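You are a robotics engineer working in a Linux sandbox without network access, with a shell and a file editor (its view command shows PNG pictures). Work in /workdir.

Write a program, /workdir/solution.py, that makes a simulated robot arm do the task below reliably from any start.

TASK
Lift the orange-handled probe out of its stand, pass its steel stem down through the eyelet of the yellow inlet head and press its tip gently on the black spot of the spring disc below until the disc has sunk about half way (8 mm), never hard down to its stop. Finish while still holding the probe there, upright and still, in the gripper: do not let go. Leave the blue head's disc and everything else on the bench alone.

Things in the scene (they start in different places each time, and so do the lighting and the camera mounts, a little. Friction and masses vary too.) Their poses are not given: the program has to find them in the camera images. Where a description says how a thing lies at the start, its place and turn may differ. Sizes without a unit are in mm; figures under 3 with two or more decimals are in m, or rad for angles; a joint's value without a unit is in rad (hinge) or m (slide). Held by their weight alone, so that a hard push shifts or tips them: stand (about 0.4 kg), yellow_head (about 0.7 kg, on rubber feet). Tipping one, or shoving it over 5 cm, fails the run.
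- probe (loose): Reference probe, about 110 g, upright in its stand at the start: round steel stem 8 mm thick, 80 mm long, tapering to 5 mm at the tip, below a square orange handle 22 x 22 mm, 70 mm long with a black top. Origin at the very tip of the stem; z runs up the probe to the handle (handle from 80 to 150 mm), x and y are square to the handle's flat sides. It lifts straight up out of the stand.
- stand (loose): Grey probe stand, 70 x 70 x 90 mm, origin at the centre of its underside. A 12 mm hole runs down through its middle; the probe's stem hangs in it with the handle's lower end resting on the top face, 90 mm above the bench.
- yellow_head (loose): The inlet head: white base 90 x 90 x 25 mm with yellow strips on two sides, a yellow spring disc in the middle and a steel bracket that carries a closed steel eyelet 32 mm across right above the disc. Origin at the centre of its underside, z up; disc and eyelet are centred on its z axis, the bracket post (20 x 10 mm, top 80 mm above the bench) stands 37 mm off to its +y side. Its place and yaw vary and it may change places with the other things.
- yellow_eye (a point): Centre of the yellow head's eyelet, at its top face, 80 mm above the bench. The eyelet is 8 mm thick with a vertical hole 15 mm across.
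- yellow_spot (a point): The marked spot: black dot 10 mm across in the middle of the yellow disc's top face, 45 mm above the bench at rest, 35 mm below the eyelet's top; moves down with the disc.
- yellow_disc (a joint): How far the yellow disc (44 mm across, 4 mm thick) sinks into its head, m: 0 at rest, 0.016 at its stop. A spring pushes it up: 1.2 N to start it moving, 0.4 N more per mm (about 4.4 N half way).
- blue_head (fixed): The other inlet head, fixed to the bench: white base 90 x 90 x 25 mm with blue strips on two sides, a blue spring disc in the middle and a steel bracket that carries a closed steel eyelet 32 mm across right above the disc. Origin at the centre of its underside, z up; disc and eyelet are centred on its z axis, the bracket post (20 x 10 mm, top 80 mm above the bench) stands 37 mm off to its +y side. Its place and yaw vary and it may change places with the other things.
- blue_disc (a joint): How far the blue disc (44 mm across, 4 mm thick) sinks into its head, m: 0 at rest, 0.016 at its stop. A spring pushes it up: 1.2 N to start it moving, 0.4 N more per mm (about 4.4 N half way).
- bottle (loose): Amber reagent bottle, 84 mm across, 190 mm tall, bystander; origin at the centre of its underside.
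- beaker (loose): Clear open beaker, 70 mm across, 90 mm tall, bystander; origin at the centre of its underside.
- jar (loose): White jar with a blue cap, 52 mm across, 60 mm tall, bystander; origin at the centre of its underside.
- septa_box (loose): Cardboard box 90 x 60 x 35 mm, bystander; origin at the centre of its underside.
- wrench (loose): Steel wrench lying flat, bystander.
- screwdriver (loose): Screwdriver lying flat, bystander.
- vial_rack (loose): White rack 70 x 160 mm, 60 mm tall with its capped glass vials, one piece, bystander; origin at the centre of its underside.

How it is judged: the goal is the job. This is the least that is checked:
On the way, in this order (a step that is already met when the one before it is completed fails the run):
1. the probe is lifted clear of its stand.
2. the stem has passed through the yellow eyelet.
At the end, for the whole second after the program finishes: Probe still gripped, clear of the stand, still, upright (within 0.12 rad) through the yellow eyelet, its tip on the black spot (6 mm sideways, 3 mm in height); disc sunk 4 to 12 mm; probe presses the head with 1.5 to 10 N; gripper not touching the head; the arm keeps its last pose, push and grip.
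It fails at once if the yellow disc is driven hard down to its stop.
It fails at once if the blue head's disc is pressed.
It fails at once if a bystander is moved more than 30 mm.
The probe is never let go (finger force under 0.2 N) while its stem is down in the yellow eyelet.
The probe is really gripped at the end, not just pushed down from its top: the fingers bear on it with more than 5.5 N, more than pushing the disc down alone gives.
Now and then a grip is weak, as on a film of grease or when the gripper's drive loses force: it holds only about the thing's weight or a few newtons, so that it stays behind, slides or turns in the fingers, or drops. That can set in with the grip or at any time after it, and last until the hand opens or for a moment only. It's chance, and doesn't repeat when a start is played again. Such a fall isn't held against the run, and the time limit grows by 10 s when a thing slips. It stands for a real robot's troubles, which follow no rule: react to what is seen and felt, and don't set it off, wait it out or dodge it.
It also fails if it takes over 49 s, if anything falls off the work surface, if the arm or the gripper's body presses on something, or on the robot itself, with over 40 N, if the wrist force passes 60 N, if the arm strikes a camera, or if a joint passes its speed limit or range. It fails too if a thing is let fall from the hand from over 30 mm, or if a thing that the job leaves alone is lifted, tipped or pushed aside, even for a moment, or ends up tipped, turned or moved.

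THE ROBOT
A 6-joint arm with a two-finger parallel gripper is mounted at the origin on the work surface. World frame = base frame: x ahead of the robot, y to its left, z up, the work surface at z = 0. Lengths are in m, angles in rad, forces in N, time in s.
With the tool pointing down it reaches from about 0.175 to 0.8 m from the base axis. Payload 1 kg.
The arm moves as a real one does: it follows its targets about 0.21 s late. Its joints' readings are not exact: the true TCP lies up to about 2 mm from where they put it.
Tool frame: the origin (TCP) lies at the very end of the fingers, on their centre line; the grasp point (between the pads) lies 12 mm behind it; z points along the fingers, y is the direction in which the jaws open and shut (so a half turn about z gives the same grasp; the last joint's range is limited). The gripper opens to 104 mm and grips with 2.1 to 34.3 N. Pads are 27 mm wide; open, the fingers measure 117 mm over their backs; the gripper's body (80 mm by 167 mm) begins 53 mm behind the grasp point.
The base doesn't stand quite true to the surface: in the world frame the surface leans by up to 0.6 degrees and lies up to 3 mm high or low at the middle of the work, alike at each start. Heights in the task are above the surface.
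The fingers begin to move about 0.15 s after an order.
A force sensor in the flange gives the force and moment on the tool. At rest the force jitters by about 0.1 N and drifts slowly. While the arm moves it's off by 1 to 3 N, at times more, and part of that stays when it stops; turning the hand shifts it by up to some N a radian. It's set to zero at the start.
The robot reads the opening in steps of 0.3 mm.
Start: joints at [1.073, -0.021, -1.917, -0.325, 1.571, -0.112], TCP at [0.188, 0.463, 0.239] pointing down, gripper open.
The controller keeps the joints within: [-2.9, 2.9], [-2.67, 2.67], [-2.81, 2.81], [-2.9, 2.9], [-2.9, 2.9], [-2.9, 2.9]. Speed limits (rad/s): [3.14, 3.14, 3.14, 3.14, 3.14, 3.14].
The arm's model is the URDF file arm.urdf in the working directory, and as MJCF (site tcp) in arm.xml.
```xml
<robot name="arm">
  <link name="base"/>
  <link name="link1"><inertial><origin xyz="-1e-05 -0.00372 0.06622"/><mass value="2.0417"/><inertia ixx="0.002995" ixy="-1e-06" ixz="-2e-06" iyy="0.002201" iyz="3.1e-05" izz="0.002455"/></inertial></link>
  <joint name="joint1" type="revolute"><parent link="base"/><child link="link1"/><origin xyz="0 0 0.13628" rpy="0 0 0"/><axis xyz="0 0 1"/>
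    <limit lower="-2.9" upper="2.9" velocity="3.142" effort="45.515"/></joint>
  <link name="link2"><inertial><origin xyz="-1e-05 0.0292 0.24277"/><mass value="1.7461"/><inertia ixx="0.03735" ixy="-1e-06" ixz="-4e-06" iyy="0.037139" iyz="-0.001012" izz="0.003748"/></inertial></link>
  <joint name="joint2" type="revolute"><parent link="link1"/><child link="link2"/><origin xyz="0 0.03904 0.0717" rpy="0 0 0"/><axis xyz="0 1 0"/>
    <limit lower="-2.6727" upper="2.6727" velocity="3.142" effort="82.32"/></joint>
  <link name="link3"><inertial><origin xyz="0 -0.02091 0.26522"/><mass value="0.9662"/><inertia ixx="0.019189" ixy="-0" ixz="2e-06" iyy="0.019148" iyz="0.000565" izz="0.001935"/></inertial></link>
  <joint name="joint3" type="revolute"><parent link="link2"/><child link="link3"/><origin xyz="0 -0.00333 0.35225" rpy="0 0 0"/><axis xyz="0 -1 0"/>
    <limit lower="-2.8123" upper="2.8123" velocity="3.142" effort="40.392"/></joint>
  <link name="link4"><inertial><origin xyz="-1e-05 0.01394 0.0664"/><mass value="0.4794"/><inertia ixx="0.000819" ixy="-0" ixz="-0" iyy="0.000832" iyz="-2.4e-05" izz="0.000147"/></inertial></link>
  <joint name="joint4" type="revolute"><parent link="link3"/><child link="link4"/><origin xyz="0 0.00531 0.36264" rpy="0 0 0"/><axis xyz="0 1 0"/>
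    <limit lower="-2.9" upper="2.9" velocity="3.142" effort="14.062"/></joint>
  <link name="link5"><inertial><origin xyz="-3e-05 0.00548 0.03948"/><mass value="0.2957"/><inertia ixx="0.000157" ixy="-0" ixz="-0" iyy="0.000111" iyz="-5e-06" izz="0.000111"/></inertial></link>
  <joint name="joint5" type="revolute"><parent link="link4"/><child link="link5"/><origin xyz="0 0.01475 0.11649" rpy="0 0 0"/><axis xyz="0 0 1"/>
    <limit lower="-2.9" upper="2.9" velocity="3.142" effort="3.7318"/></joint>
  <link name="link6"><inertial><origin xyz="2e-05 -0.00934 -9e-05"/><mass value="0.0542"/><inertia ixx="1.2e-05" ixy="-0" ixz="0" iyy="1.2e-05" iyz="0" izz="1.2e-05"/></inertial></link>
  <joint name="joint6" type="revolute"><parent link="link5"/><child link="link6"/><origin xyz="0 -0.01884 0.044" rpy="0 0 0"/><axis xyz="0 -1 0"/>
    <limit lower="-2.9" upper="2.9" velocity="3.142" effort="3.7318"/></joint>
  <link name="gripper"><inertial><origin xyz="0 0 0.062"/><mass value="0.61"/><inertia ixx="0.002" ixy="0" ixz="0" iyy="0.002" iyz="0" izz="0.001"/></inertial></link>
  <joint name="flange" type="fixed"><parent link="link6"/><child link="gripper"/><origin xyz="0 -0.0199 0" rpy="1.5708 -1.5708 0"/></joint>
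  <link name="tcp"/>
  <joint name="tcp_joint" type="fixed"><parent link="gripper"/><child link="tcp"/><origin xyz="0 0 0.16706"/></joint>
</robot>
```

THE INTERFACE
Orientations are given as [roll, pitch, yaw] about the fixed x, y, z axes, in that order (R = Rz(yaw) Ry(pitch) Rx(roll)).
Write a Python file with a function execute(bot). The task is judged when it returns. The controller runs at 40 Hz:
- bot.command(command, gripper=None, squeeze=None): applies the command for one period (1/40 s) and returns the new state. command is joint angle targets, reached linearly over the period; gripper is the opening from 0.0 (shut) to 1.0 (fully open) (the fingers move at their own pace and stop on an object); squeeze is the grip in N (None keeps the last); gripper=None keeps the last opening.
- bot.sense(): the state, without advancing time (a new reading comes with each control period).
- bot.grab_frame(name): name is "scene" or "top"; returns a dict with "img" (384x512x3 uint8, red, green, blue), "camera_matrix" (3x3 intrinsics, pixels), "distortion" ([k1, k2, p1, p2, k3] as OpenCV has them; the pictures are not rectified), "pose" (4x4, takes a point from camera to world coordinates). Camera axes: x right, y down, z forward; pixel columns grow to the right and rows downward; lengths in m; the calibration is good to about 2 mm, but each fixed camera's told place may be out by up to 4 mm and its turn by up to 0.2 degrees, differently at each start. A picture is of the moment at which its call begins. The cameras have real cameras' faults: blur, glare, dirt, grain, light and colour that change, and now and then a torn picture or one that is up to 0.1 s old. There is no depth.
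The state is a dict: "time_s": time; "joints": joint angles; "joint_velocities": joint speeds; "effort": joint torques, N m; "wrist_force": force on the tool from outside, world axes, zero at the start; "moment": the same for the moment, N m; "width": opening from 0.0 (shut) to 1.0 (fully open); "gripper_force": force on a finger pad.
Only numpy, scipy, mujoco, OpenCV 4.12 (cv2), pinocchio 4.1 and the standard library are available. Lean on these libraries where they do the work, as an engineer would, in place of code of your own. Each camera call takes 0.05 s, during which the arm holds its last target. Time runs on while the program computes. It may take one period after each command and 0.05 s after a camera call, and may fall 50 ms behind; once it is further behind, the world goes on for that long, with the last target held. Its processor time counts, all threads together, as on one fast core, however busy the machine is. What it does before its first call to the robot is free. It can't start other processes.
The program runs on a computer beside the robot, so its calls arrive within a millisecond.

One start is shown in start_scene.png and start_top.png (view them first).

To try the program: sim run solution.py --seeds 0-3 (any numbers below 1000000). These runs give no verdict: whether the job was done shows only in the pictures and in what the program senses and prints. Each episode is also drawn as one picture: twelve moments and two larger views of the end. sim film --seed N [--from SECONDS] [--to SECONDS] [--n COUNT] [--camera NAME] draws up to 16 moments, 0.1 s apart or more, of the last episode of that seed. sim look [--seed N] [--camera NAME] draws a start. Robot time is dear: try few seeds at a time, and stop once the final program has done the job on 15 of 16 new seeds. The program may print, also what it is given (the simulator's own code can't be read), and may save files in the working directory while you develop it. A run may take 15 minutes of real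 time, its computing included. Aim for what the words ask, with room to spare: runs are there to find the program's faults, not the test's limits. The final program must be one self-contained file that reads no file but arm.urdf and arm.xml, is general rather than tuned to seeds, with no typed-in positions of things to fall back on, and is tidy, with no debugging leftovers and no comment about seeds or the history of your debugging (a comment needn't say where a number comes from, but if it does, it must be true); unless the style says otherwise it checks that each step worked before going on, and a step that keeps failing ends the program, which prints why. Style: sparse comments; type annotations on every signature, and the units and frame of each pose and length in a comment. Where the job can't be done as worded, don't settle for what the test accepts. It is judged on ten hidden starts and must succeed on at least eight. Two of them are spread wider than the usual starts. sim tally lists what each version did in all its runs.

```bash
cd /workdir; ls -la; cat arm.xml; sim --help; nproc
```

View /workdir/start_scene.png

View /workdir/start_top.png

```text
total 436
drwxr-xr-x  3 agent agent   4096 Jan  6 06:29 .
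drwxr-xr-x 23 root  root    4096 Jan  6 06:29 ..
-rw-r--r--  1 agent agent   3043 Jan  1  1970 arm.urdf
-rw-r--r--  1 agent agent   2084 Jan  1  1970 arm.xml
drwxr-xr-x  2 agent agent   4096 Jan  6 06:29 pics
-rw-r--r--  1 agent agent 223360 Jan  1  1970 start_scene.png
-rw-r--r--  1 agent agent 197644 Jan  1  1970 start_top.png
<mujoco model="arm">
  <compiler angle="radian" eulerseq="XYZ"/>
  <worldbody>
    <body name="link1" pos="0 0 0.13628" euler="0 0 0">
      <joint name="joint1" axis="0 0 1" range="-2.9 2.9" armature="0.184"/>
      <inertial pos="-1e-05 -0.00372 0.06622" mass="2.0417" fullinertia="0.002995 0.002201 0.002455 -1e-06 -2e-06 3.1e-05"/>
      <body name="link2" pos="0 0.03904 0.0717" euler="0 0 0">
        <joint name="joint2" axis="0 1 0" range="-2.6727 2.6727" armature="0.3"/>
        <inertial pos="-1e-05 0.0292 0.24277" mass="1.7461" fullinertia="0.03735 0.037139 0.003748 -1e-06 -4e-06 -0.001012"/>
        <body name="link3" pos="0 -0.00333 0.35225" euler="0 0 0">
          <joint name="joint3" axis="0 -1 0" range="-2.8123 2.8123" armature="0.105"/>
          <inertial pos="0 -0.02091 0.26522" mass="0.9662" fullinertia="0.019189 0.019148 0.001935 -0 2e-06 0.000565"/>
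          <body name="link4" pos="0 0.00531 0.36264" euler="0 0 0">
            <joint name="joint4" axis="0 1 0" range="-2.9 2.9" armature="0.0207"/>
            <inertial pos="-1e-05 0.01394 0.0664" mass="0.4794" fullinertia="0.000819 0.000832 0.000147 -0 -0 -2.4e-05"/>
            <body name="link5" pos="0 0.01475 0.11649" euler="0 0 0">
              <joint name="joint5" axis="0 0 1" range="-2.9 2.9" armature="0.00583"/>
              <inertial pos="-3e-05 0.00548 0.03948" mass="0.2957" fullinertia="0.000157 0.000111 0.000111 -0 -0 -5e-06"/>
              <body name="link6" pos="0 -0.01884 0.044" euler="0 0 0">
                <joint name="joint6" axis="0 -1 0" range="-2.9 2.9" armature="0.00248"/>
                <inertial pos="2e-05 -0.00934 -9e-05" mass="0.0542" fullinertia="1.2e-05 1.2e-05 1.2e-05 -0 0 0"/>
                <body name="gripper" pos="0 -0.0199 0" euler="1.5708 -1.5708 0">
                  <inertial pos="0 0 0.062" mass="0.61" diaginertia="0.002 0.002 0.001"/>
                  <site name="tcp" pos="0 0 0.16706"/>
                </body>
              </body>
            </body>
          </body>
        </body>
      </body>
    </body>
  </worldbody>
</mujoco>usage: sim [-h] {run,look,film,tally} ...

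positional arguments:
  {run,look,film,tally}

options:
  -h, --help            show this help message and exit
4
```

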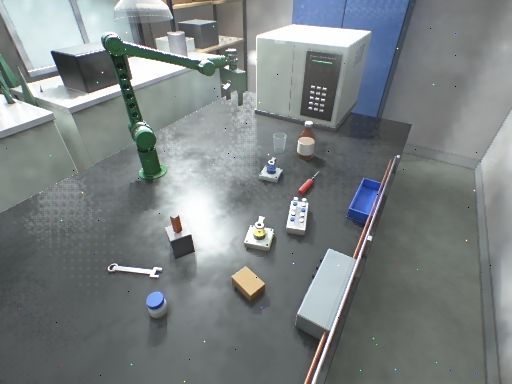

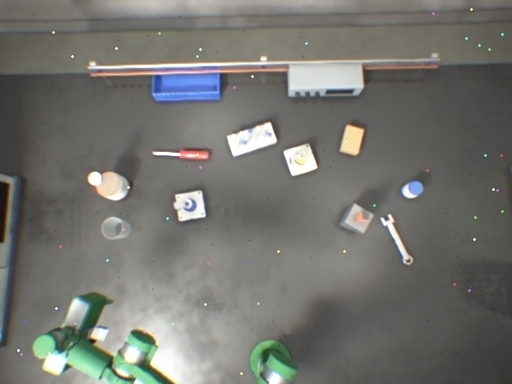

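```bash
cd /workdir; sim run -h; sim look -h; sim film -h; sim tally; ls pics; python3 -c "import sys; print(sys.version)"; python3 -c "import matplotlib, PIL"
```

```bash
cd /workdir; mkdir -p dev data; cat > dev/grab.py <<'E'
import numpy as np, pickle, time, os
def execute(bot):
    s=bot.sense(); print(s)
    fr={'scene':[], 'top':[]}
    for i in range(6):
        for n in fr: fr[n].append(bot.grab_frame(n))
    for n in fr:
        f=fr[n][0]; print(n,{k:v for k,v in f.items() if k!='img'})
    pickle.dump(fr,open('data/start_%d.pkl'%(time.time_ns()),'wb'))
E
time sim run dev/grab.py --seeds 0-3; ls data pics
```

```text
usage: sim run [-h] [--seeds SEEDS] [--film] program

positional arguments:
  program

options:
  -h, --help     show this help message and exit
  --seeds SEEDS
  --film
usage: sim look [-h] [--seed SEED] [--camera CAMERA]

options:
  -h, --help       show this help message and exit
  --seed SEED
  --camera CAMERA
usage: sim film [-h] [--seed SEED] [--from START] [--to STOP] [--n N]
                [--camera CAMERA]

options:
  -h, --help       show this help message and exit
  --seed SEED
  --from START
  --to STOP
  --n N
  --camera CAMERA
no runs yet
3.13.15 (main, Aug  5 2026, 12:25:43) [GCC 15.3.0]
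Traceback (most recent call last):
  File "<string>", line 1, in <module>
    import matplotlib, PIL
ModuleNotFoundError: No module named 'matplotlib'
```

```text
seed 0: ran (1.9 s)
  peaks (forces smoothed over 0.04 s; joint_speed as a share of its limit): {'wrist_N': 0.01, 'joint_speed': 0.0}
  printed:
    {'time_s': 0.0, 'joints': array([ 1.07105961, -0.01918283, -1.91651943, -0.32011186,  1.57018343,
           -0.11188054]), 'joint_velocities': array([ 1.08491527e-03, -6.03063922e-04, -2.18954640e-03, -1.61676354e-03,
           -2.17126496e-03,  2.20000660e-05]), 'effort': array([ 1.03827204e-01, -8.50055152e+00,  1.01328017e+01, -1.85532492e+00,
            1.50214773e-02,  2.37011977e-03]), 'wrist_force': array([0., 0., 0.]), 'moment': array([-3.61136903e-05, -5.08131160e-04,  3.07373823e-04]), 'gripper_force': 0.0, 'width': 0.9991613649508387}
    scene {'camera_matrix': array([[278.93333333,   0.        , 255.76666667],
           [  0.        , 278.93333333, 191.76666667],
           [  0.        ,   0.        ,   1.        ]]), 'distortion': array([0., 0., 0., 0., 0.]), 'pose': array([[ 0.86558396,  0.32898523, -0.3775356 ,  0.98367704],
           [ 0.50068879, -0.5555242 ,  0.66385511, -0.7224197 ],
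           [ 0.00866836, -0.76365017, -0.64557205,  0.79740936],
           [ 0.        ,  0.        ,  0.        ,  1.        ]])}
    top {'camera_matrix': array([[348.82133333,   0.        , 255.5       ],
           [  0.        , 348.82133333, 191.5       ],
           [  0.        ,   0.        ,   1.        ]]), 'distortion': array([-0.05,  0.06,  0.  ,  0.  ,  0.  ]), 'pose': array([[-0.00588497, -0.97934753,  0.20209844,  0.33658587],
           [-0.99998041,  0.00533278, -0.00327668,  0.01735824],
           [ 0.00213126, -0.20211377, -0.97935973,  1.19267125],
           [ 0.        ,  0.        ,  0.        ,  1.        ]])}
seed 1: ran (1.9 s)
  peaks (forces smoothed over 0.04 s; joint_speed as a share of its limit): {'wrist_N': 0.01, 'joint_speed': 0.0}
  printed:
    {'time_s': 0.0, 'joints': array([ 1.0710803 , -0.01916387, -1.91654829, -0.32013246,  1.57018927,
           -0.11182581]), 'joint_velocities': array([-0.0004685 ,  0.00049199, -0.00185823, -0.00077534,  0.00215141,
            0.00198206]), 'effort': array([ 1.05068693e-01, -8.50805880e+00,  1.01356352e+01, -1.85447471e+00,
            2.13478302e-02,  5.41142888e-03]), 'wrist_force': array([0., 0., 0.]), 'moment': array([0.00588953, 0.00392613, 0.00221924]), 'gripper_force': 0.0, 'width': 0.9991613649508387}
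    scene {'camera_matrix': array([[278.93333333,   0.        , 255.76666667],
           [  0.        , 278.93333333, 191.76666667],
           [  0.        ,   0.        ,   1.        ]]), 'distortion': array([0., 0., 0., 0., 0.]), 'pose': array([[ 0.87021867,  0.31296496, -0.38048968,  0.98594003],
           [ 0.49244551, -0.52947171,  0.69076561, -0.74442992],
           [ 0.01472691, -0.78848757, -0.61487436,  0.76097687],
           [ 0.        ,  0.        ,  0.        ,  1.        ]])}
    top {'camera_matrix': array([[348.82133333,   0.        , 255.5       ],
           [  0.        , 348.82133333, 191.5       ],
           [  0.        ,   0.        ,   1.        ]]), 'distortion': array([-0.05,  0.06,  0.  ,  0.  ,  0.  ]), 'pose': array([[-4.16892345e-02, -9.76823877e-01,  2.09945519e-01,
             3.21346016e-01],
           [-9.99098327e-01,  4.24467464e-02, -8.98561928e-04,
             2.71834187e-02],
           [-8.03376744e-03, -2.09793677e-01, -9.77712673e-01,
             1.21517629e+00],
           [ 0.00000000e+00,  0.00000000e+00,  0.00000000e+00,
             1.00000000e+00]])}
seed 2: ran (1.9 s)
  peaks (forces smoothed over 0.04 s; joint_speed as a share of its limit): {'wrist_N': 0.01, 'joint_speed': 0.0}
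  printed:
    {'time_s': 0.0, 'joints': array([ 1.07110815, -0.01916316, -1.91653498, -0.32011379,  1.57016676,
           -0.1118092 ]), 'joint_velocities': array([-0.00074863, -0.00091053,  0.00148853,  0.00012865,  0.00106294,
           -0.00162977]), 'effort': array([ 1.03847770e-01, -8.51310527e+00,  1.01325780e+01, -1.85543905e+00,
            1.55409557e-02, -4.04380772e-03]), 'wrist_force': array([0., 0., 0.]), 'moment': array([-9.04109535e-05,  8.55619904e-04,  6.45217367e-04]), 'gripper_force': 0.0, 'width': 0.9991613649508387}
    scene {'camera_matrix': array([[278.93333333,   0.        , 255.76666667],
           [  0.        , 278.93333333, 191.76666667],
           [  0.        ,   0.        ,   1.        ]]), 'distortion': array([0., 0., 0., 0., 0.]), 'pose': array([[ 0.86567031,  0.31529127, -0.38885257,  1.00373793],
           [ 0.50046312, -0.56414399,  0.65671777, -0.71787833],
           [-0.01231146, -0.76310745, -0.64615436,  0.78534379],
           [ 0.        ,  0.        ,  0.        ,  1.        ]])}
    top {'camera_matrix': array([[348.82133333,   0.        , 255.5       ],
           [  0.        , 348.82133333, 191.5       ],
           [  0.        ,   0.        ,   1.        ]]), 'distortion': array([-0.05,  0.06,  0.  ,  0.  ,  0.  ]), 'pose': array([[ 0.01440549, -0.97872972,  0.20464756,  0.3309935 ],
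           [-0.99947761, -0.02001649, -0.02537423,  0.04509624],
           [ 0.02893084, -0.20417513, -0.97850678,  1.21833392],
           [ 0.        ,  0.        ,  0.        ,  1.        ]])}
seed 3: ran (1.9 s)
  peaks (forces smoothed over 0.04 s; joint_speed as a share of its limit): {'wrist_N': 0.01, 'joint_speed': 0.0}
  printed:
    {'time_s': 0.0, 'joints': array([ 1.07108808, -0.01916689, -1.91655565, -0.32011614,  1.57021712,
           -0.11183671]), 'joint_velocities': array([-0.00111858,  0.00121837,  0.00030586,  0.00057581, -0.00074197,
           -0.00110224]), 'effort': array([ 9.90561269e-02, -8.52158386e+00,  1.01312882e+01, -1.84901615e+00,
            1.82425269e-02, -7.40887891e-04]), 'wrist_force': array([0., 0., 0.]), 'moment': array([-0.0046365 ,  0.0007262 ,  0.00353452]), 'gripper_force': 0.0, 'width': 0.9991613649508387}
    scene {'camera_matrix': array([[278.93333333,   0.        , 255.76666667],
           [  0.        , 278.93333333, 191.76666667],
           [  0.        ,   0.        ,   1.        ]]), 'distortion': array([0., 0., 0., 0., 0.]), 'pose': array([[ 0.86288873,  0.3270811 , -0.38528041,  1.00230065],
           [ 0.50538103, -0.55297945,  0.66242263, -0.73377037],
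           [ 0.00361377, -0.76631043, -0.64246032,  0.78646609],
           [ 0.        ,  0.        ,  0.        ,  1.        ]])}
    top {'camera_matrix': array([[348.82133333,   0.        , 255.5       ],
           [  0.        , 348.82133333, 191.5       ],
           [  0.        ,   0.        ,   1.        ]]), 'distortion': array([-0.05,  0.06,  0.  ,  0.  ,  0.  ]), 'pose': array([[ 0.02310294, -0.98417902,  0.17566421,  0.34424312],
           [-0.99970882, -0.02151855,  0.01091915,  0.02817394],
           [-0.00696636, -0.17586533, -0.98438959,  1.21979364],
           [ 0.        ,  0.        ,  0.        ,  1.        ]])}
4 run
data:
start_1799217000955162136.pkl
start_1799217001232915121.pkl
start_1799217001313036167.pkl
start_1799217002559325594.pkl

pics:

real	0m30.097s
user	0m0.066s
sys	0m0.019s
```

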